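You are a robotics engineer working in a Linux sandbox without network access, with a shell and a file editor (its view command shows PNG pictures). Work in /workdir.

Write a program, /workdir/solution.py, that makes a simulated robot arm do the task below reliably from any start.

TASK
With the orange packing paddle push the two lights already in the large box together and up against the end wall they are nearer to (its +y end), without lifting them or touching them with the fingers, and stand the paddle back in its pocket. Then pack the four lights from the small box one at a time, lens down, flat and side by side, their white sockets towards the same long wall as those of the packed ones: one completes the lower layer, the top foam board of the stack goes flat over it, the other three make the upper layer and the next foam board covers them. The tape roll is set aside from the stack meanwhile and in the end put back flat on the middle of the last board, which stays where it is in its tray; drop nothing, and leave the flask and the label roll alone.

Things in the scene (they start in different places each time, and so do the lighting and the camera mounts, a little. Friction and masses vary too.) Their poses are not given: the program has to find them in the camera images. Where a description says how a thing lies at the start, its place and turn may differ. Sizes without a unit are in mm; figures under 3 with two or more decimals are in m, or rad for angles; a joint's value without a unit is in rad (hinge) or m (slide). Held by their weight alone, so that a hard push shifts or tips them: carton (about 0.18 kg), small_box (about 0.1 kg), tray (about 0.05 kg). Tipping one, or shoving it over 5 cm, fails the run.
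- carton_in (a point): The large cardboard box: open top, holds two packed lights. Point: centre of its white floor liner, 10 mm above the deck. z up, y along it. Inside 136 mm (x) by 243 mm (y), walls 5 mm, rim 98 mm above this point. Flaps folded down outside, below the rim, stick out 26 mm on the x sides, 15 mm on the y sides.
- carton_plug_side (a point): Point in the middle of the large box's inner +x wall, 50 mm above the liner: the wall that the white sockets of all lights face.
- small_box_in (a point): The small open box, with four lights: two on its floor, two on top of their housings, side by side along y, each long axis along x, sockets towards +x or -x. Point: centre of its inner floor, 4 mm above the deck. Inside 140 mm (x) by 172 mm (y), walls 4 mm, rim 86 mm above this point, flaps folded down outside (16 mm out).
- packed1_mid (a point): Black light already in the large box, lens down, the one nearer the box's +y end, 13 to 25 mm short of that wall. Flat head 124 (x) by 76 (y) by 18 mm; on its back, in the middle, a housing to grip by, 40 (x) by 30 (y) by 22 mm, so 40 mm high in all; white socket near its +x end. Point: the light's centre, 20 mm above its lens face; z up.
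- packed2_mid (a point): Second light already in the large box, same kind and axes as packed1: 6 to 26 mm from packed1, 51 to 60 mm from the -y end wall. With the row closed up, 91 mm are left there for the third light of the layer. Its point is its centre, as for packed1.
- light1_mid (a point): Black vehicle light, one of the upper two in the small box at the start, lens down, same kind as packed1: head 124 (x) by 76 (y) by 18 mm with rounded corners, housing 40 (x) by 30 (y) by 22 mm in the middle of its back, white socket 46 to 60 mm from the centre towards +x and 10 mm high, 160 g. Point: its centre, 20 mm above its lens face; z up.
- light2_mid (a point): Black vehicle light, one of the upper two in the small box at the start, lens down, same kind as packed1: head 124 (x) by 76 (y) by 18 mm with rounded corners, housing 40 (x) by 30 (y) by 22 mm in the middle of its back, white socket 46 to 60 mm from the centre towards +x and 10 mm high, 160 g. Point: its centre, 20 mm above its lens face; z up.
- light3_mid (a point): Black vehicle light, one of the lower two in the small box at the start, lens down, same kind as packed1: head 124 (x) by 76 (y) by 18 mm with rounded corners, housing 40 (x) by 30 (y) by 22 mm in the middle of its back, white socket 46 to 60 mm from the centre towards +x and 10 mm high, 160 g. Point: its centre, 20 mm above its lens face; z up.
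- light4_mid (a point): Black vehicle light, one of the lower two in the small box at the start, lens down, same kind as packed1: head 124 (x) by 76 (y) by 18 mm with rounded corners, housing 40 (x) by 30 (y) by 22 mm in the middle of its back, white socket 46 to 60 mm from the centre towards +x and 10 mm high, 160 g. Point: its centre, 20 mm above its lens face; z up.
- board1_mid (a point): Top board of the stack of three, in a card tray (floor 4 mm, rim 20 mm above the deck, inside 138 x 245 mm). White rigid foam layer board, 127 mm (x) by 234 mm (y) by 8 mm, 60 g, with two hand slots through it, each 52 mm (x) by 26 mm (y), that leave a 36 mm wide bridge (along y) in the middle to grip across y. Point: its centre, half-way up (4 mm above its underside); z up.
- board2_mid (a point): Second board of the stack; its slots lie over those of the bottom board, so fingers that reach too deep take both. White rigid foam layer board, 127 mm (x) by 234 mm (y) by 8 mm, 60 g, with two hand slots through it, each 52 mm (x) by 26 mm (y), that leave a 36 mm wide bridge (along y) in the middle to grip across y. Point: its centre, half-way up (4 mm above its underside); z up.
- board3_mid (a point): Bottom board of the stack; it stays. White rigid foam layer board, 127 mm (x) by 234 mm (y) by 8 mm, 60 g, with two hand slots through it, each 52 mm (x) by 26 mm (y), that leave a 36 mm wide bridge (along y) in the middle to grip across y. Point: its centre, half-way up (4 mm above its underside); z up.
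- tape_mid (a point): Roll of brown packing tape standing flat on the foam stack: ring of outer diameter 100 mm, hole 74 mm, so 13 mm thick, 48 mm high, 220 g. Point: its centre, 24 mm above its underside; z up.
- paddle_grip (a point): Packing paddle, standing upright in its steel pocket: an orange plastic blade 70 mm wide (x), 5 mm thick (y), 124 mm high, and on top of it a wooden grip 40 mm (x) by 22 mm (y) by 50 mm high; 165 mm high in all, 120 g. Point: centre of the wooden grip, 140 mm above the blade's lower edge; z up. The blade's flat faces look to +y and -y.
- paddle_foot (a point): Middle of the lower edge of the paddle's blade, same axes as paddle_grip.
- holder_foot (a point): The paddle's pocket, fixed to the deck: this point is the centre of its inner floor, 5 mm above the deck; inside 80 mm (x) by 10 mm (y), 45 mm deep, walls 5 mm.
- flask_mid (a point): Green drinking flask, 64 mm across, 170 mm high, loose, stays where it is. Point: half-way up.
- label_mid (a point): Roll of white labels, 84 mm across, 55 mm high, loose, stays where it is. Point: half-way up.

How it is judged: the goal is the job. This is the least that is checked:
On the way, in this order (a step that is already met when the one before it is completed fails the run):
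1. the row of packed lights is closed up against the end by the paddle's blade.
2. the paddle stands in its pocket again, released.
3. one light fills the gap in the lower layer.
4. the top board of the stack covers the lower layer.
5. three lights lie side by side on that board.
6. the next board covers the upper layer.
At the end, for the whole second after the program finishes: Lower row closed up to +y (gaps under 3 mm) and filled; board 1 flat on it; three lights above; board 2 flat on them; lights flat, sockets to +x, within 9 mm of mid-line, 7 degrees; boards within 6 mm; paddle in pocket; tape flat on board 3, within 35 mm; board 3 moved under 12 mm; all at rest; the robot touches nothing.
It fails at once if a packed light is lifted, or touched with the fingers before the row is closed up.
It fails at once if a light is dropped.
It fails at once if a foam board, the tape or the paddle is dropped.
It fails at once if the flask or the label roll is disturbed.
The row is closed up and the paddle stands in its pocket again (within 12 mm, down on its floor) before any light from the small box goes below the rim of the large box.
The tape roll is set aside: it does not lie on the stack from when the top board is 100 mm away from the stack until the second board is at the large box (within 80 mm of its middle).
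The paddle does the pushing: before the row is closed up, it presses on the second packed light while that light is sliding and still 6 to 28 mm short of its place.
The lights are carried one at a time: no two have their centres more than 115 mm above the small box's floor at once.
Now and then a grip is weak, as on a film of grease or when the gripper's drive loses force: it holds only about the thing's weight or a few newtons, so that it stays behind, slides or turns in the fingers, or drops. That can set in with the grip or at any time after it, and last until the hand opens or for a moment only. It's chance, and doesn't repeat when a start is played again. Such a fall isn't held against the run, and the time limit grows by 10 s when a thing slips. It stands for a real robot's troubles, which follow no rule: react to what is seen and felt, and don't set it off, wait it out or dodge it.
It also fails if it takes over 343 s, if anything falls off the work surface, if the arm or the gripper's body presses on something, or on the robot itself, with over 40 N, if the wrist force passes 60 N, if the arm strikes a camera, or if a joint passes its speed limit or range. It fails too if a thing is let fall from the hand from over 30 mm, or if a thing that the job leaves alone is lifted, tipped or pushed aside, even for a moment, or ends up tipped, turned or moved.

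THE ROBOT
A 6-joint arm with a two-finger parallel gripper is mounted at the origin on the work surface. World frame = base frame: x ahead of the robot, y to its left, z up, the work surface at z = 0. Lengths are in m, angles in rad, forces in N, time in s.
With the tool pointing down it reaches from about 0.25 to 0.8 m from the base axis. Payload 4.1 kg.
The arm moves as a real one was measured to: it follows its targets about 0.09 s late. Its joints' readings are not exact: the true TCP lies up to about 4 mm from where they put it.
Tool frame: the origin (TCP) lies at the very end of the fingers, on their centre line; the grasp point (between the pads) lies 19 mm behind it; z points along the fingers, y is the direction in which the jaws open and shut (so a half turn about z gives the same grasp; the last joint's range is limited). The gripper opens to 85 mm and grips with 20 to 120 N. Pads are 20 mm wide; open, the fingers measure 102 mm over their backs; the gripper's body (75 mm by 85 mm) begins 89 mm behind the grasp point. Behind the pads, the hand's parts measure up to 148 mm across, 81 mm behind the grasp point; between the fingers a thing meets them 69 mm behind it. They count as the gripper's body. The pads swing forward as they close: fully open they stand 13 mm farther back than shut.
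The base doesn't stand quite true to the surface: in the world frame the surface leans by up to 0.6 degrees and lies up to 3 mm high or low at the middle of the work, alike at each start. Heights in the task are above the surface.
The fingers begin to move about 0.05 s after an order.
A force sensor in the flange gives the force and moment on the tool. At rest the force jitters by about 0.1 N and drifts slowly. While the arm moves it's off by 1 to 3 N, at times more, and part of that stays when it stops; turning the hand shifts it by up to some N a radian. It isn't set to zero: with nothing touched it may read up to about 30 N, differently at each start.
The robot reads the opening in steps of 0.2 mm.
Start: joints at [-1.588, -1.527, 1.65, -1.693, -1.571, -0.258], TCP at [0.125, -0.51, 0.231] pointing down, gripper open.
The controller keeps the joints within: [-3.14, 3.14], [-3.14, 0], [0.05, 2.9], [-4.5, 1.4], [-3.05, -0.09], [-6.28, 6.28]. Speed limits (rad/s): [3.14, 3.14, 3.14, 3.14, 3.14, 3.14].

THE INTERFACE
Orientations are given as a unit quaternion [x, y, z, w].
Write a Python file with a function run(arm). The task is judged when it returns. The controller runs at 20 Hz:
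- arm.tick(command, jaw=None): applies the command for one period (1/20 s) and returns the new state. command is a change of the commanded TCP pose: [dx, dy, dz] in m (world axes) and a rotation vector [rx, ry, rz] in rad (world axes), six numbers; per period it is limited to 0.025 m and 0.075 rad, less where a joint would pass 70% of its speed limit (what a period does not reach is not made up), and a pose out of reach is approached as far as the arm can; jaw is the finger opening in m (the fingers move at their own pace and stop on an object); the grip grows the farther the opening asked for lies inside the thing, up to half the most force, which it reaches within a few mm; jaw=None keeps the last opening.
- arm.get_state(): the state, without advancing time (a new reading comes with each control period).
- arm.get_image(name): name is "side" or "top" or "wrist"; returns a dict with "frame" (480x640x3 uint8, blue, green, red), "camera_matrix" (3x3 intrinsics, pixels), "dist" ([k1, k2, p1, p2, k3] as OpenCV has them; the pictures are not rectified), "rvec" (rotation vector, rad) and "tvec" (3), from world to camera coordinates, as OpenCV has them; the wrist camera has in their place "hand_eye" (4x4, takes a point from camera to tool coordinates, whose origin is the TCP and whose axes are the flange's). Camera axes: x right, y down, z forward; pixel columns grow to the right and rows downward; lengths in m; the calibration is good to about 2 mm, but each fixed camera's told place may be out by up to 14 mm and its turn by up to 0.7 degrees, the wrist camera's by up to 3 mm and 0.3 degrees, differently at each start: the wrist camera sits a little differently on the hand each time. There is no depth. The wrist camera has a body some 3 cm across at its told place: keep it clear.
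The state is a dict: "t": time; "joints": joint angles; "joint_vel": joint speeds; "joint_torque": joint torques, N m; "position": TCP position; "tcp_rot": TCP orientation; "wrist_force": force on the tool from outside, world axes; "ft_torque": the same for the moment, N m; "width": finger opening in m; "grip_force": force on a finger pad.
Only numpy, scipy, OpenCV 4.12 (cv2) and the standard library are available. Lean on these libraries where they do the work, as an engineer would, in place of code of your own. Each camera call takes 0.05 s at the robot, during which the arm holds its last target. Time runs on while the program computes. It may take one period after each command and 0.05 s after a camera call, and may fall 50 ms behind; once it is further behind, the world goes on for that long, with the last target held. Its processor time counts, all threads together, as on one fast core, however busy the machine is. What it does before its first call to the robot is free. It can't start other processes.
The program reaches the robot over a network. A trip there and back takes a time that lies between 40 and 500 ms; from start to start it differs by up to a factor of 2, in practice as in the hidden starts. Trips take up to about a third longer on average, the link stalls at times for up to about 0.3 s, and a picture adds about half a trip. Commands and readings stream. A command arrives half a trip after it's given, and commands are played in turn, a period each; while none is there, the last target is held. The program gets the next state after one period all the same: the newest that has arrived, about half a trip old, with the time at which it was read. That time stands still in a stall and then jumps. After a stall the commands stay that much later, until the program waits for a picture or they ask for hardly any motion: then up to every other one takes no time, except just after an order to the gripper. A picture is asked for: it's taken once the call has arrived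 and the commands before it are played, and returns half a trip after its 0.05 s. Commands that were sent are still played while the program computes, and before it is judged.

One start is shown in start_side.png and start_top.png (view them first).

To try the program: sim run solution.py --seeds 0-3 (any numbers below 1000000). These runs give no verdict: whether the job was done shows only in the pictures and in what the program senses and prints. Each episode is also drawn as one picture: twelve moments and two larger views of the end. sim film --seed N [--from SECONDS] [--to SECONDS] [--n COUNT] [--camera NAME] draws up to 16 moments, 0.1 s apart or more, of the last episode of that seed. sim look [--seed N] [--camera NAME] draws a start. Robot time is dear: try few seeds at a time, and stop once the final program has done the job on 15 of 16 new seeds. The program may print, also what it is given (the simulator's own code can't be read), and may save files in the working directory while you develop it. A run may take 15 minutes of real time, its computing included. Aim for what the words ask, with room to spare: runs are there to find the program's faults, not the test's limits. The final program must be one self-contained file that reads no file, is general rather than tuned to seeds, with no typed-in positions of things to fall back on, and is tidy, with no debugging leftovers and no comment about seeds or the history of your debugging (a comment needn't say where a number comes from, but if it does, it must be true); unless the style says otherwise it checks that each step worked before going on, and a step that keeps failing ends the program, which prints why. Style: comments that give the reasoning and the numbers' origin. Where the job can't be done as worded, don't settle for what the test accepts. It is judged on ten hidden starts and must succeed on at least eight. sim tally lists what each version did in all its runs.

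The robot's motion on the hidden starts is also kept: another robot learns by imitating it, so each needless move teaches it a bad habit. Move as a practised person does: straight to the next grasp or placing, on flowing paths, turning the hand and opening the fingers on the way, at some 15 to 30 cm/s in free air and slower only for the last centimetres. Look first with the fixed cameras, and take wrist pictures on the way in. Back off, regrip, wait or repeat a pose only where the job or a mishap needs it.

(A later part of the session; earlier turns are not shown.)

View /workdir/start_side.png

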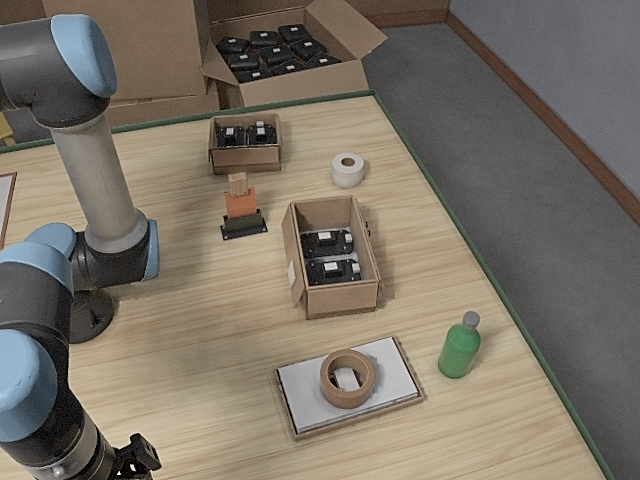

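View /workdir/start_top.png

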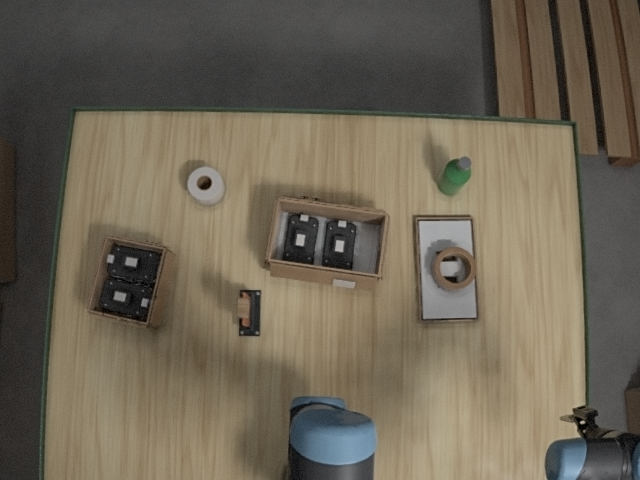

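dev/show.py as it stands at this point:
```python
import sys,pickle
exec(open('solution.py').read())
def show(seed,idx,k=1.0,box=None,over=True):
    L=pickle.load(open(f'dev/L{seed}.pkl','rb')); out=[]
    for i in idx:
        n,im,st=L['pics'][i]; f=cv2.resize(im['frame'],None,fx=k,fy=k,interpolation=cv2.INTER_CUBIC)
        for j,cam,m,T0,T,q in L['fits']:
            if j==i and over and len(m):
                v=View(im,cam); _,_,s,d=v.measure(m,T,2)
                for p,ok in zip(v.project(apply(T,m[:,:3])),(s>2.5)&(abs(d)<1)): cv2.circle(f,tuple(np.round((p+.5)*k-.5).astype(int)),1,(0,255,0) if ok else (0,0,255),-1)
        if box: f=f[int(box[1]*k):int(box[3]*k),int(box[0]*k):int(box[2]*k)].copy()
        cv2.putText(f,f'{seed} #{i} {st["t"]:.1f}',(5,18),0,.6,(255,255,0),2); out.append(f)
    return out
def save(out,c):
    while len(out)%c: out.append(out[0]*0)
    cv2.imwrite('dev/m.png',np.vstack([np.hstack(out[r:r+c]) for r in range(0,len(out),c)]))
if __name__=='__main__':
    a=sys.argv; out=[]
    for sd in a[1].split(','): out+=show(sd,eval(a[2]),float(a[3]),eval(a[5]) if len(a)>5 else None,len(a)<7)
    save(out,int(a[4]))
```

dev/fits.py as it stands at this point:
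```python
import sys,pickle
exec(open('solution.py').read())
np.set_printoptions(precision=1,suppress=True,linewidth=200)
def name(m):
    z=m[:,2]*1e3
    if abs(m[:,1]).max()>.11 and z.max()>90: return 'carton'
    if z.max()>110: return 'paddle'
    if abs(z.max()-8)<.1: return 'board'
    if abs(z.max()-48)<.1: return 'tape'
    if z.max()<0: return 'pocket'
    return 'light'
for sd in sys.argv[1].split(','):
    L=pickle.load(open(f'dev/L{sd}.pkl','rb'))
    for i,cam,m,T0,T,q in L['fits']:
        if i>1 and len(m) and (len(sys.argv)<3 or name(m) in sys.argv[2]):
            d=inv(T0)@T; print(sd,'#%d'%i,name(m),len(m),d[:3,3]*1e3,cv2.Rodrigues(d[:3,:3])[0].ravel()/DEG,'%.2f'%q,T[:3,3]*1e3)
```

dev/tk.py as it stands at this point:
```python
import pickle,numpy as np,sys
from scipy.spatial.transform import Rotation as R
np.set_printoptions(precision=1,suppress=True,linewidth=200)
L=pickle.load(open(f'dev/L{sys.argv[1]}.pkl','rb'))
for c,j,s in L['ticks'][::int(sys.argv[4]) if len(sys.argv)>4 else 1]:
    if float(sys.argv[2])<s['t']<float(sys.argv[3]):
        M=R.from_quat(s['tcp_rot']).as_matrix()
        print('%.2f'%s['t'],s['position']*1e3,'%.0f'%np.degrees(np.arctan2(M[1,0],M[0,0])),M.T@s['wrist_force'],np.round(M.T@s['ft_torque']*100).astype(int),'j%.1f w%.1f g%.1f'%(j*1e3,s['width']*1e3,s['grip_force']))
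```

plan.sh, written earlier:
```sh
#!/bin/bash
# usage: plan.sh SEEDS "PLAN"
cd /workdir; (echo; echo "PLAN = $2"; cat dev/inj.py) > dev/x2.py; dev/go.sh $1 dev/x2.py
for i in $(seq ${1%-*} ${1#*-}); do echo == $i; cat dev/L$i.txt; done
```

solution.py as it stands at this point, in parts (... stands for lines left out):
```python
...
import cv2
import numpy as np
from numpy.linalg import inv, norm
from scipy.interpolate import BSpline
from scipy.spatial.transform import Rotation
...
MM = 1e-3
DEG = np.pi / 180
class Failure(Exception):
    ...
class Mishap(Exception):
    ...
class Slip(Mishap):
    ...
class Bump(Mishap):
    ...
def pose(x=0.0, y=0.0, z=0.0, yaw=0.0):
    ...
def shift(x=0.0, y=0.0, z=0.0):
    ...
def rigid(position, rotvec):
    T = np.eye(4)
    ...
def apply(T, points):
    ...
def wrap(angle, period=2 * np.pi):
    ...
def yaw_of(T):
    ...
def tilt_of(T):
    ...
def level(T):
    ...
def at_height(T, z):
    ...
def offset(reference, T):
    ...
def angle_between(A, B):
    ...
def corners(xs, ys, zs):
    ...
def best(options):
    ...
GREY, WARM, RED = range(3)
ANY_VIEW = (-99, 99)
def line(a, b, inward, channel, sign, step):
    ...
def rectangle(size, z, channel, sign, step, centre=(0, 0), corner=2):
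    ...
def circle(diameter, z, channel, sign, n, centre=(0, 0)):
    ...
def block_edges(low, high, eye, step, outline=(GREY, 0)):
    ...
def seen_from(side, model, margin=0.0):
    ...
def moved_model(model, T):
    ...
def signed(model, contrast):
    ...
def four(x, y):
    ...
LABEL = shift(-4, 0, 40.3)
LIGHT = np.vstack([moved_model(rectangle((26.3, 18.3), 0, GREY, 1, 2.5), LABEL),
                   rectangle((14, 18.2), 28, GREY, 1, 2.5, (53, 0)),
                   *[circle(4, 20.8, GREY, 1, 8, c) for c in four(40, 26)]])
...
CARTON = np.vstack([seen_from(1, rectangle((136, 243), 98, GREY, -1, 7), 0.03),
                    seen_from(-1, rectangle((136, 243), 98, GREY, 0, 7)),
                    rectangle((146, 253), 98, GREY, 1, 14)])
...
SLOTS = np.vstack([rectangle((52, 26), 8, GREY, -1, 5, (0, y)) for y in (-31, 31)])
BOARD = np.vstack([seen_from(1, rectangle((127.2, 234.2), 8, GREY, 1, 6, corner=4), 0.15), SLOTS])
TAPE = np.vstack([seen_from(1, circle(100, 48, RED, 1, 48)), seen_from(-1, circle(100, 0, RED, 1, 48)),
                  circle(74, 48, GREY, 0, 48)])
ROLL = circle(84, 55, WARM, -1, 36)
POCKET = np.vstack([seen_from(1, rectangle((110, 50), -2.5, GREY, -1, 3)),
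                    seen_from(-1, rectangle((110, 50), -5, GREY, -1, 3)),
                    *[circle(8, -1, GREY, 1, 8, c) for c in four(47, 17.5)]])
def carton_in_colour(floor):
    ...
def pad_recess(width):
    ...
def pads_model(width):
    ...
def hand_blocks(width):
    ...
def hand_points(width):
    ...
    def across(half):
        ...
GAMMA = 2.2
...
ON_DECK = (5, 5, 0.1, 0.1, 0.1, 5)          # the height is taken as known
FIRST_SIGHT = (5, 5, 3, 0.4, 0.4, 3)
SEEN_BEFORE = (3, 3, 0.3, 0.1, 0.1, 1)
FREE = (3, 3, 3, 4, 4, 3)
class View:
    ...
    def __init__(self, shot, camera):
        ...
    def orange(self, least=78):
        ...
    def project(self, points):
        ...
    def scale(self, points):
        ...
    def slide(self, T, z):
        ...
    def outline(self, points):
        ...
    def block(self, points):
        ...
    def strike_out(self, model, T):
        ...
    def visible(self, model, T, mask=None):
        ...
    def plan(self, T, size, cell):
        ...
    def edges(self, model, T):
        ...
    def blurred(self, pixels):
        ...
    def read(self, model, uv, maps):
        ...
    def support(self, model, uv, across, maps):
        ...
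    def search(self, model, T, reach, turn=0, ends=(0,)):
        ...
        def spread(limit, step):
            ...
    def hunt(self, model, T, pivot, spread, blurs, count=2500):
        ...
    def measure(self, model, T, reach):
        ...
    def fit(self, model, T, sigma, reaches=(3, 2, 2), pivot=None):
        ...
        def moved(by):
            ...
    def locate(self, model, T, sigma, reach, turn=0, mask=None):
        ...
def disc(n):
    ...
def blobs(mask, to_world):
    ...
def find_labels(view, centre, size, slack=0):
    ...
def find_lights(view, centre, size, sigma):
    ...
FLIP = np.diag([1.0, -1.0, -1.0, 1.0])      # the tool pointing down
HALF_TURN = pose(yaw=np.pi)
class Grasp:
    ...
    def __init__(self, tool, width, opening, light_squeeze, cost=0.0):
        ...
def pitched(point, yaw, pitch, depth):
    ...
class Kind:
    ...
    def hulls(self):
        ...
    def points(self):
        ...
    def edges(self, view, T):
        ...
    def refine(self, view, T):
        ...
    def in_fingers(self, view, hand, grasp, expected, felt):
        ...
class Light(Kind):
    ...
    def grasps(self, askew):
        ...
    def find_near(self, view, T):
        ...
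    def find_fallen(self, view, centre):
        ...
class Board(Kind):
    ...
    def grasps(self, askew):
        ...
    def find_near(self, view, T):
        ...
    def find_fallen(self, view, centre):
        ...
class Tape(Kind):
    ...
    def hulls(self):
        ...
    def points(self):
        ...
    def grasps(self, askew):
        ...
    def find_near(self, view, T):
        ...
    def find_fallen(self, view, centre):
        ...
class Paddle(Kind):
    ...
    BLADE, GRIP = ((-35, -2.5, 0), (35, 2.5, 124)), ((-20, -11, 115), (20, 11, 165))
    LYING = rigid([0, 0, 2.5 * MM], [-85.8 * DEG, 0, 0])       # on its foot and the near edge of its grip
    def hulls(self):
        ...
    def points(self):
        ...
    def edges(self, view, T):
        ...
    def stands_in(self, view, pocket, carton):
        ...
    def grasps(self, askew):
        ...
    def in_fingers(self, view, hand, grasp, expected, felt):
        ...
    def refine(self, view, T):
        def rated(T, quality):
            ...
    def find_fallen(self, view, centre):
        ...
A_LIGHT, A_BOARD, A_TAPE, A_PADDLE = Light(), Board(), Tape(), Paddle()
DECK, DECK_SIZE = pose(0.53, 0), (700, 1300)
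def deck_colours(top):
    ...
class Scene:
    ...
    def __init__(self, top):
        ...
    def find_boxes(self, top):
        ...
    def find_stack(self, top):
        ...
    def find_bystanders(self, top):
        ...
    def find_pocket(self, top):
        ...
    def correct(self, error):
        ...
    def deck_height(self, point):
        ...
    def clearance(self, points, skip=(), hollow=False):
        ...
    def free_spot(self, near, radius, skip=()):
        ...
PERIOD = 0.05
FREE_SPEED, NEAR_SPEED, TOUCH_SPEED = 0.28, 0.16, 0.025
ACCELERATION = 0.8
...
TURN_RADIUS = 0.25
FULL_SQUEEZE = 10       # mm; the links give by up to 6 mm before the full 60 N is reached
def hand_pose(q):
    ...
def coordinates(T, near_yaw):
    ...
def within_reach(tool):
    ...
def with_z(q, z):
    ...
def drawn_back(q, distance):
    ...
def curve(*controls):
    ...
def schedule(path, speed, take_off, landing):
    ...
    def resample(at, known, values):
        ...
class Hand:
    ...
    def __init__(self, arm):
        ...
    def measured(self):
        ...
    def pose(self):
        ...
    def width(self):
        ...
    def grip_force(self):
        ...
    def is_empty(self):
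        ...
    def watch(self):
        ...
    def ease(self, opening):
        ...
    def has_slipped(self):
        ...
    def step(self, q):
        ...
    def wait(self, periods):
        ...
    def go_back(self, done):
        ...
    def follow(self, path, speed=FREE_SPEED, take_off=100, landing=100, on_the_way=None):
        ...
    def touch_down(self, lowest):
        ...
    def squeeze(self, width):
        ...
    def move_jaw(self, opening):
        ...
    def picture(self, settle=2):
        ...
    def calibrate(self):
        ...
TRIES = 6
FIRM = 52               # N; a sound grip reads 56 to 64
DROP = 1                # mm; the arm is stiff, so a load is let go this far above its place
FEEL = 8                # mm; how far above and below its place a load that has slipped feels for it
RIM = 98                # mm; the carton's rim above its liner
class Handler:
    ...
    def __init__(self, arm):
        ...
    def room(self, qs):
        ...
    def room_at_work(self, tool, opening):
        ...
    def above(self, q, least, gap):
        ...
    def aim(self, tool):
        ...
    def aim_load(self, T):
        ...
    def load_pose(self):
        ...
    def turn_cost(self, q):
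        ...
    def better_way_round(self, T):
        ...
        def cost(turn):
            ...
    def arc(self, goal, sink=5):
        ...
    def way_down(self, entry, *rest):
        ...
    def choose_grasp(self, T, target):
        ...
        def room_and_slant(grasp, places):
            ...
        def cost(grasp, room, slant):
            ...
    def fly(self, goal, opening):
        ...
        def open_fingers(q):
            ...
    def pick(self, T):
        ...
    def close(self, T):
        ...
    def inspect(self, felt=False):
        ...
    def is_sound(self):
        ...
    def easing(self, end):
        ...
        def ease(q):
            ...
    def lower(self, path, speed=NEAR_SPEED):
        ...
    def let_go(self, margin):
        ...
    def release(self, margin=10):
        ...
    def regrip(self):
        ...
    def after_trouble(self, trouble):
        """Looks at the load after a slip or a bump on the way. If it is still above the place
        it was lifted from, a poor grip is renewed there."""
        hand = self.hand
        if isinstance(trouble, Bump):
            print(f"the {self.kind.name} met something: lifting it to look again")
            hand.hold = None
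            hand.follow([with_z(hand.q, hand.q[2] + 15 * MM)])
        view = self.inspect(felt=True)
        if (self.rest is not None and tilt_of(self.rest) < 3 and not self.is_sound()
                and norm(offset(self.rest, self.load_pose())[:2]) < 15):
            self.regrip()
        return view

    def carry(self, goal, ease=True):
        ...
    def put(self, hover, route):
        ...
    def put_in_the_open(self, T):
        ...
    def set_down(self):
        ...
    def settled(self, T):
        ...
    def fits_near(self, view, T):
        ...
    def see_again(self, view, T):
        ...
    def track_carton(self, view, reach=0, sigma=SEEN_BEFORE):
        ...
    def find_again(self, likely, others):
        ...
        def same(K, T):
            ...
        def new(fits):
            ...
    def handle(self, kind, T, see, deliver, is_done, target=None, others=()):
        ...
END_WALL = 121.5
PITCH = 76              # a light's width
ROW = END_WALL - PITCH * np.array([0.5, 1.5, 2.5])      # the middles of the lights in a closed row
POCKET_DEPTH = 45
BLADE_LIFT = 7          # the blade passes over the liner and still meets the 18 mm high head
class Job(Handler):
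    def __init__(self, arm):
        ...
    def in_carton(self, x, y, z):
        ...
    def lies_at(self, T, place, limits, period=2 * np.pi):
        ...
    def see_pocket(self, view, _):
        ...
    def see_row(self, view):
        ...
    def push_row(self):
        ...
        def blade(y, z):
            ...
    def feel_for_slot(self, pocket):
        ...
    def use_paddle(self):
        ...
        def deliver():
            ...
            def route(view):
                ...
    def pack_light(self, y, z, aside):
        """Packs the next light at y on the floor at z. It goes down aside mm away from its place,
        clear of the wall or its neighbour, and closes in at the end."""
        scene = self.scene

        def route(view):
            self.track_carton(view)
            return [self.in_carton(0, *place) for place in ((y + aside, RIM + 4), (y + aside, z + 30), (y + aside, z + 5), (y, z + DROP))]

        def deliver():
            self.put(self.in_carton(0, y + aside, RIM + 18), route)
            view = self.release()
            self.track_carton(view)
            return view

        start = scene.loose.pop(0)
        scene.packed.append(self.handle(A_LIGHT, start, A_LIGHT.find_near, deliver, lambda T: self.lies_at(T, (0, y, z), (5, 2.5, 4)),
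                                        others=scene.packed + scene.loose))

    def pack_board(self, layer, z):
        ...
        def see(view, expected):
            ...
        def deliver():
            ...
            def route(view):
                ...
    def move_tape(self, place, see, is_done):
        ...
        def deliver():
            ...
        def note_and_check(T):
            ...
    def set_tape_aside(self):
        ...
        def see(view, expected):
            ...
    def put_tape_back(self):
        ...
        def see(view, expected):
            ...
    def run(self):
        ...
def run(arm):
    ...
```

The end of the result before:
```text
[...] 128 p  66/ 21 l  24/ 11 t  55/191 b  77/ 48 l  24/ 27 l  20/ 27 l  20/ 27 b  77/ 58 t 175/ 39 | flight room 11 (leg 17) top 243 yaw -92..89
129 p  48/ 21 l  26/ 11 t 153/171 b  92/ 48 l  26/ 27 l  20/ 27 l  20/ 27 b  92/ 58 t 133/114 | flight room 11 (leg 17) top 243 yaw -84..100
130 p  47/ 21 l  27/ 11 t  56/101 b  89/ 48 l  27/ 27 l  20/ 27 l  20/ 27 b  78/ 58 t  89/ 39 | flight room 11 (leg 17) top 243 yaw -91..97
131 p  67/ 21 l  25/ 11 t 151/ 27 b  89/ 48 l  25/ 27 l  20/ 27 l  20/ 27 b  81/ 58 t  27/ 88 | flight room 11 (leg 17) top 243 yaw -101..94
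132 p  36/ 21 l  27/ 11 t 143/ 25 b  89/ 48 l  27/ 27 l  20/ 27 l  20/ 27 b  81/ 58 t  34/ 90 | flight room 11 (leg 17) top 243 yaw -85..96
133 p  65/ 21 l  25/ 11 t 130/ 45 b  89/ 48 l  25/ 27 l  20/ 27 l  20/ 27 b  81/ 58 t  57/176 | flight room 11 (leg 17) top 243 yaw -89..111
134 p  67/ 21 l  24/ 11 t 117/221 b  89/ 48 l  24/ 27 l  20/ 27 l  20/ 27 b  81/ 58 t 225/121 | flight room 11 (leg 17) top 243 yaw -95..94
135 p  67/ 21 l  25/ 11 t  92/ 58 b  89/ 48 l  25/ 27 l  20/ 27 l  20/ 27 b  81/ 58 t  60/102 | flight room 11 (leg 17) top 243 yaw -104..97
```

```bash
cd /workdir && sim tally; cat dev/probe1.py | head -60
```

```text
versions 1-17: 48 runs
version 18, dev/run.py: 1 runs, on seeds 20; peak wrist force 56 N, highest fall 99 mm, largest shift of a thing to be left alone 7 mm
version 19, dev/run.py: 1 runs, on seeds 22; peak wrist force 45 N, highest fall 107 mm, largest shift of a thing to be left alone 9 mm
version 20, dev/run.py: 1 runs, on seeds 23; peak wrist force 2 N, highest fall 74 mm, largest shift of a thing to be left alone 2 mm
version 21, dev/run.py: 1 runs, on seeds 24; peak wrist force 49 N, highest fall 106 mm, largest shift of a thing to be left alone 3 mm
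version 22, dev/run.py: 1 runs, on seeds 20; peak wrist force 3 N, highest fall 91 mm, largest shift of a thing to be left alone 3 mm
version 23, dev/run.py: 1 runs, on seeds 22; peak wrist force 51 N, highest fall 107 mm, largest shift of a thing to be left alone 9 mm
version 24, dev/run.py: 1 runs, on seeds 23; peak wrist force 2 N, highest fall 93 mm, largest shift of a thing to be left alone 2 mm
version 25, dev/run.py: 1 runs, on seeds 22; peak wrist force 9 N, highest fall 84 mm, largest shift of a thing to be left alone 14 mm
version 26, dev/run.py: 1 runs, on seeds 24; peak wrist force 34 N, highest fall 106 mm, largest shift of a thing to be left alone 3 mm
version 27, dev/run.py: 3 runs, on seeds 25-27; peak wrist force 62 N, highest fall 69 mm, largest shift of a thing to be left alone 7 mm
version 28, dev/run.py: 2 runs, on seeds 28-29; peak wrist force 11 N, highest fall 81 mm, largest shift of a thing to be left alone 14 mm
version 29, dev/probe2.py: 36 runs, on seeds 100-135; peak wrist force 0 N, highest fall 0 mm, largest shift of a thing to be left alone 0 mm
The program as it stands hasn't run.
import numpy as np, pickle, time, os
from scipy.spatial.transform import Rotation as R
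def Rd(yaw): return R.from_euler('z',yaw)*R.from_euler('x',np.pi)
def run(arm):
    np.set_printoptions(precision=4,suppress=True)
    s=arm.get_state()
    p=np.array(s['position']); r=R.from_quat(s['tcp_rot']); yaw=np.arctan2(*r.as_matrix()[1::-1,0])
    log=[];pics=[]
    def tick(pn,yn,jaw=None):
        nonlocal p,r,yaw
        rn=Rd(yn); s=arm.tick(np.r_[pn-p,(rn*r.inv()).as_rotvec()],jaw); p=pn; r=rn; yaw=yn
        log.append((p.copy(),yaw,jaw,s))
    def move(q,y,jaw=None,v=0.25):
        q=np.array(q); p0=p.copy(); y0=yaw
        n=int(max(np.linalg.norm(q-p0)/v*1.5,abs(y-y0)/1.1*1.5,0.5)*20)
        for i in range(1,n+1):
            u=i/n; u=u*u*(3-2*u); tick(p0+(q-p0)*u,y0+(y-y0)*u,jaw)
    def pic(name,hold=0):
        for i in range(hold): tick(p,yaw)
        s0=arm.get_state(); im=arm.get_image('wrist'); s1=arm.get_state()
        pics.append((name,im,s0,s1,p.copy(),yaw))
        print(name,s0['t'],s1['t'],(s0['position']-p)*1e3,(s1['position']-p)*1e3,np.degrees((R.from_quat(s1['tcp_rot'])*r.inv()).as_rotvec()),s1['wrist_force'],s1['width'])
    pic('start')
    move([0.43,-0.018,0.23],0.08,0.05); pic('pad0'); pic('pad1'); pic('pad2',4)
    move([0.43,-0.018,0.19],0.08,0.05); pic('pad3',4)
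    move([0.645,0.05,0.25],-0.1,0.085); pic('cart0',4)
    move([0.645,0.05,0.16],-0.1,0.056); pic('cart1',4)
    move([0.645,0.0,0.18],1.47,0.04); pic('cart2',4)
    move([0.645,0.0,0.25],0.7); move([0.49,-0.23,0.2],0.1,0.056); pic('box0',4)
    move([0.45,-0.23,0.13],0.1,0.03); pic('box1',4)
    move([0.5,-0.23,0.23],0.1); move([0.583,0.40,0.23],0.0,0.0); move([0.583,0.40,0.15],0.0); pic('stack0',4)
    move([0.583,0.40,0.12],1.5,0.052); pic('stack1',4)
    pickle.dump((log,pics),open('dev/p1.pkl','wb'))
```

```bash
cd /workdir && cat > dev/e14.py <<'E'
exec(open('dev/ed.py').read())
rep('''        if (self.rest is not None and tilt_of(self.rest) < 3 and not self.is_sound()
                and norm(offset(self.rest, self.load_pose())[:2]) < 15):
            self.regrip()
''','''        if self.rest is None or tilt_of(self.rest) > 3 or norm(offset(self.rest, self.load_pose())[:2]) > 15:
            self.rest = None
        elif not self.is_sound():
            self.regrip()
''')
rep("lambda T: self.lies_at(T, (0, y, z), (5, 2.5, 4)),","lambda T: self.lies_at(T, (0, y, z), (5, 2.2, 4)),")
save()
E
python3 dev/e14.py; cat >> dev/inj.py <<'E'
_jr = Job.run
def _jr2(self):
    _jr(self); self.hand.follow(self.arc(np.r_[.2, -.45, .25, self.hand.q[3:]])); self.hand.wait(5); self.hand.arm.get_image('top')
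Job.run = _jr2
E
dev/plan.sh 121 "{('paddle',1):(3.9,2,0.3),('light',2):(2.6,2,0.0),('tape',1):(1.2,2,-1.0)}"; dev/plan.sh 117 "{('paddle',1):(6.3,2,0.3),('light',1):(3.6,2,0.0),('tape',2):(1.5,2,-1.0)}"
```

```text
seed 121: ran (98.27 s, 0.8 s of it while the program computed)
  peaks (forces smoothed over 0.04 s; joint_speed as a share of its limit): {'wrist_N': 16.47, 'joint_speed': 0.53}
seed 121 drawn, picture: /workdir/pics/film_99_121.png
1 run
== 121
   8.1 #3 gaps in the row: 16.6 and 18.1 mm
   9.6 #3 INJECT ('paddle', 1) [ 0.522 -0.05   0.128]
  10.2 #4 the paddle has moved 2 mm and turned 1 degrees in the fingers
  10.2 #4 gaps in the row: 6.7 and -0.1 mm
  11.0 #5 the paddle has moved 0 mm and turned 1 degrees in the fingers
  11.1 #5 gaps in the row: 0.2 and -0.2 mm
  13.6 #6 the paddle has moved 3 mm and turned 1 degrees in the fingers
  19.2 #7 the paddle stands in its pocket
  28.1 #10 the light lies 0.8 mm and 0.3 degrees from its place
  34.0 #11 INJECT ('tape', 1) [0.312 0.415 0.082]
  34.6 #12 the tape has moved 2 mm and turned 1 degrees in the fingers
  35.7 #13 the tape has moved 0 mm and turned 0 degrees in the fingers
  38.6 #14 the tape is set aside
  47.1 #17 the board lies 0.9 mm and 0.3 degrees from its place
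  53.3 #19 INJECT ('light', 2) [0.52  0.073 0.148]
  54.0 #20 the light has moved 9 mm and turned 0 degrees in the fingers
  57.1 #21 the light lies 0.3 mm and 0.2 degrees from its place
  65.4 #24 the light lies 0.3 mm and 0.1 degrees from its place
  73.9 #27 the light lies 1.2 mm and 0.1 degrees from its place
  84.1 #30 the board lies 1.0 mm and 0.0 degrees from its place
  91.6 #32 the tape lies 0.8 mm from the middle of the last board
  96.9 #33 done
seed 117: ran (119.78 s, 1.85 s of it while the program computed)
  peaks (forces smoothed over 0.04 s; joint_speed as a share of its limit): {'wrist_N': 17.49, 'joint_speed': 0.51}
seed 117 drawn, picture: /workdir/pics/film_100_117.png
1 run
== 117
   6.2 #3 the paddle has moved 4 mm and turned 1 degrees in the fingers
   6.2 #3 setting the paddle down to grip it afresh
  11.8 #4 gaps in the row: 17.3 and 19.6 mm
  11.9 #4 INJECT ('paddle', 1) [ 0.569 -0.177  0.229]
  12.5 #5 the paddle has moved 27 mm and turned 2 degrees in the fingers
  12.6 #5 gaps in the row: 17.2 and 19.5 mm
  12.6 #5 setting the paddle down to grip it afresh
  17.4 #6 the paddle has moved 9 mm and turned 5 degrees in the fingers
  17.5 #6 gaps in the row: 0.0 and -0.1 mm
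  20.5 #7 the paddle has moved 8 mm and turned 4 degrees in the fingers
  26.9 #8 the paddle stands in its pocket
  35.5 #10 INJECT ('light', 1) [ 0.571 -0.158  0.062]
  36.2 #11 the light has moved 5 mm and turned 1 degrees in the fingers
  38.8 #12 the light lies 0.5 mm and 0.0 degrees from its place
  41.8 #13 the tape is not where it should be
  44.4 #14 found the tape at [0.408 0.308 0.016], tilted 9 degrees
  50.7 #16 the tape is set aside
  56.4 #18 the board has moved 2 mm and turned 1 degrees in the fingers
  58.1 #19 the board has moved 0 mm and turned 0 degrees in the fingers
  61.4 #20 the board lies 0.5 mm and 0.1 degrees from its place
  70.0 #23 the light lies 0.8 mm and 0.3 degrees from its place
  78.8 #26 the light lies 0.9 mm and 0.2 degrees from its place
  87.6 #29 the light lies 1.4 mm and 0.1 degrees from its place
  97.6 #32 the board lies 0.7 mm and 0.1 degrees from its place
 104.0 #33 INJECT ('tape', 2) [0.432 0.362 0.048]
 104.7 #34 the tape has moved 3 mm and turned 0 degrees in the fingers
 105.5 #35 the tape has moved 11 mm and turned 11 degrees in the fingers
 113.2 #38 the tape lies 0.4 mm from the middle of the last board
 118.4 #39 done
```

```bash
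cd /workdir && python3 dev/show.py 117 "[2,5,6,7,13,14,15,34,35]" 1 3; python3 dev/fits.py 117 tape,board | awk '$2=="#13"||$2=="#15"||$2=="#34"||$2=="#35"'; python3 dev/fits.py 117 paddle; python3 dev/tk.py 117 103.8 106 2 | cut -c1-110; python3 - <<'E'
import pickle,cv2,numpy as np
out=[]
for sd in (117,121):
    L=pickle.load(open(f'/workdir/dev/L{sd}.pkl','rb')); a,b=L['pics'][0][1]['frame'],L['pics'][-1][1]['frame']
    out.append(np.hstack([cv2.resize(x[110:380,90:570],None,fx=2,fy=2) for x in (b,np.clip(128+2*(b.astype(int)-a),0,255).astype(np.uint8))]))
cv2.imwrite('/workdir/dev/m2.png',np.vstack(out))
E
```

View /workdir/dev/m.png

View /workdir/dev/m2.png

```text
117 #13 board 69 [-0.5 -0.   1.9] [ 0.3  0.2 -0.3] 0.97 [428.5 318.1  21.9]
117 #13 tape 80 [-0.2 -0.4 -0.2] [0. 0. 0.] 0.51 [417.  314.5  29.7]
117 #15 tape 81 [-1.2  1.4  2.4] [ 3.7  0.6 -0. ] 0.54 [409.9 309.2  17.8]
117 #15 tape 81 [-2.3  2.8  5.7] [ 2.8  0.1 -0. ] 0.79 [413.3 311.5  23.2]
117 #34 tape 47 [ 0.2  0.2 -2.6] [0.1 0.  0. ] 0.87 [431.3 318.5  19.1]
117 #34 tape 46 [0.8 1.  0.1] [0.7 0.3 0.1] 0.78 [422.9 318.   19. ]
117 #34 tape 46 [ 0.6 -1.1  1.6] [-1.8  0.1  0. ] 0.78 [421.1 318.3  22.2]
117 #34 tape 46 [ 0.9  1.7 -0.7] [1.5 0.1 0.1] 0.74 [424.6 317.9  18.4]
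117 #34 tape 46 [ 0.8 -0.3  0.6] [-0.8  0.3  0.1] 0.83 [420.7 318.   19.6]
117 #34 tape 46 [ 0.9  2.6 -0.1] [2.5 0.1 0.1] 0.80 [425.7 317.9  17.6]
117 #35 tape 47 [0.3 0.7 0.3] [ 0.9 -0.5  0. ] 0.77 [431.7 318.4  37.5]
117 #35 tape 46 [ 0.1 -0.9  2.7] [-1.5 -0.1 -0. ] 0.76 [421.6 318.8  41.1]
117 #35 tape 46 [ 0.3 -0.9  2.4] [-1. -0.  0.] 0.78 [420.9 318.6  40.4]
117 #35 tape 46 [ 0.1 -0.9  1.7] [-1.4 -0.1 -0. ] 0.76 [421.1 318.8  41.4]
117 #35 tape 46 [-0.  -0.5  1.5] [-0.9 -0.1 -0. ] 0.67 [422.5 318.8  41.1]
117 #35 tape 46 [ 0.2 -0.1  2.5] [-0.4  0.   0. ] 0.70 [422.3 318.6  39.4]
117 #3 paddle 140 [-0.4 -0.6 -0.1] [-0.1  0.2 -0.1] 0.37 [377.9 197.   15.9]
117 #3 paddle 140 [-2.6 -0.5 -0.1] [-0.   0.7 -0.1] 0.56 [374.3 196.9  15.8]
117 #5 paddle 139 [ 4.6 -0.4  0. ] [ 0.  -1.9  0. ] 0.59 [ 573.6 -177.8   83.9]
117 #5 paddle 139 [ 0.9 -0.2 -0. ] [ 0.1 -0.4  0.1] 0.57 [ 573.2 -177.7   84. ]
117 #6 paddle 140 [ 4.6 -0.1  0.2] [-0.  -1.9 -0.1] 0.46 [ 575.3 -115.5   16. ]
117 #6 paddle 140 [-4.2 -0.4  0. ] [-0.1  1.4 -0.1] 0.57 [ 580.1 -115.9   16.1]
117 #6 paddle 140 [ 4.2 -0.1  0.2] [-0.  -1.7 -0.1] 0.46 [ 575.4 -115.5   16. ]
117 #7 paddle 140 [ 1.3  0.3 -0.1] [ 0.1 -0.8  0.2] 0.64 [370.  197.7  68.4]
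117 #7 paddle 140 [-0.9  0.3 -0.2] [0.1 0.2 0.1] 0.64 [370.  197.7  68.4]
103.83 [431.8 375.9  73.9] -1 [-10.  -14.7  12.4] [-37  39  15] j10.9 w9.2 g57.2
103.92 [432.  366.9  68. ] -1 [-10.2 -13.1  14.3] [-36  46  13] j10.9 w9.9 g47.8
104.03 [432.1 362.7  58.9] -1 [-10.  -14.4  13. ] [-30  37  16] j10.9 w11.1 g31.9
104.12 [432.  362.1  51.4] -1 [-10.5 -15.6  12.3] [-24  36  15] j13.0 w11.1 g31.9
104.22 [432.  362.1  45.4] -1 [-11.3 -14.2  13.5] [-21  37  15] j10.9 w12.9 g8.0
104.33 [432.  362.1  40.7] -1 [ -9.3 -14.3  12.7] [-23  35  15] j10.9 w11.5 g26.2
104.42 [431.8 362.   41. ] -1 [-10.  -13.6  13.2] [-21  38  15] j10.9 w11.5 g26.3
104.77 [432.  362.1  42.3] -1 [-10.2 -14.7  14.5] [-22  38  17] j10.9 w11.5 g26.3
104.87 [431.9 362.1  42.6] -1 [-10.5 -14.8  14.5] [-22  39  15] j10.9 w11.5 g26.3
104.97 [431.9 362.1  44.8] -1 [-10.6 -14.8  15.3] [-23  35  17] j10.9 w11.5 g26.3
105.07 [431.9 362.1  49.8] -1 [ -9.7 -15.7  14.2] [-23  37  16] j10.9 w11.5 g26.3
105.17 [432.  362.2  57.3] -1 [-10.3 -15.1  14.2] [-22  39  15] j10.9 w11.5 g26.3
105.27 [432.  362.4  61.1] -1 [ -9.7 -14.8  13.4] [-22  39  15] j10.9 w11.5 g26.3
105.37 [431.9 362.4  60.8] -1 [-10.  -14.6  14.4] [-23  38  16] j10.9 w11.5 g26.3
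105.64 [431.8 362.3  60.4] -1 [-10.  -14.3  14.1] [-22  37  15] j10.9 w11.5 g26.3
105.74 [432.  362.3  60.2] -1 [-10.1 -14.   13.6] [-20  37  15] j10.9 w11.5 g26.3
105.83 [432.4 362.3  59.9] -1 [-10.5 -14.   14. ] [-23  37  16] j10.9 w11.5 g26.3
105.94 [433.6 362.3  58.8] -1 [-10.7 -13.8  12.3] [-21  29  17] j10.9 w11.5 g26.3
```

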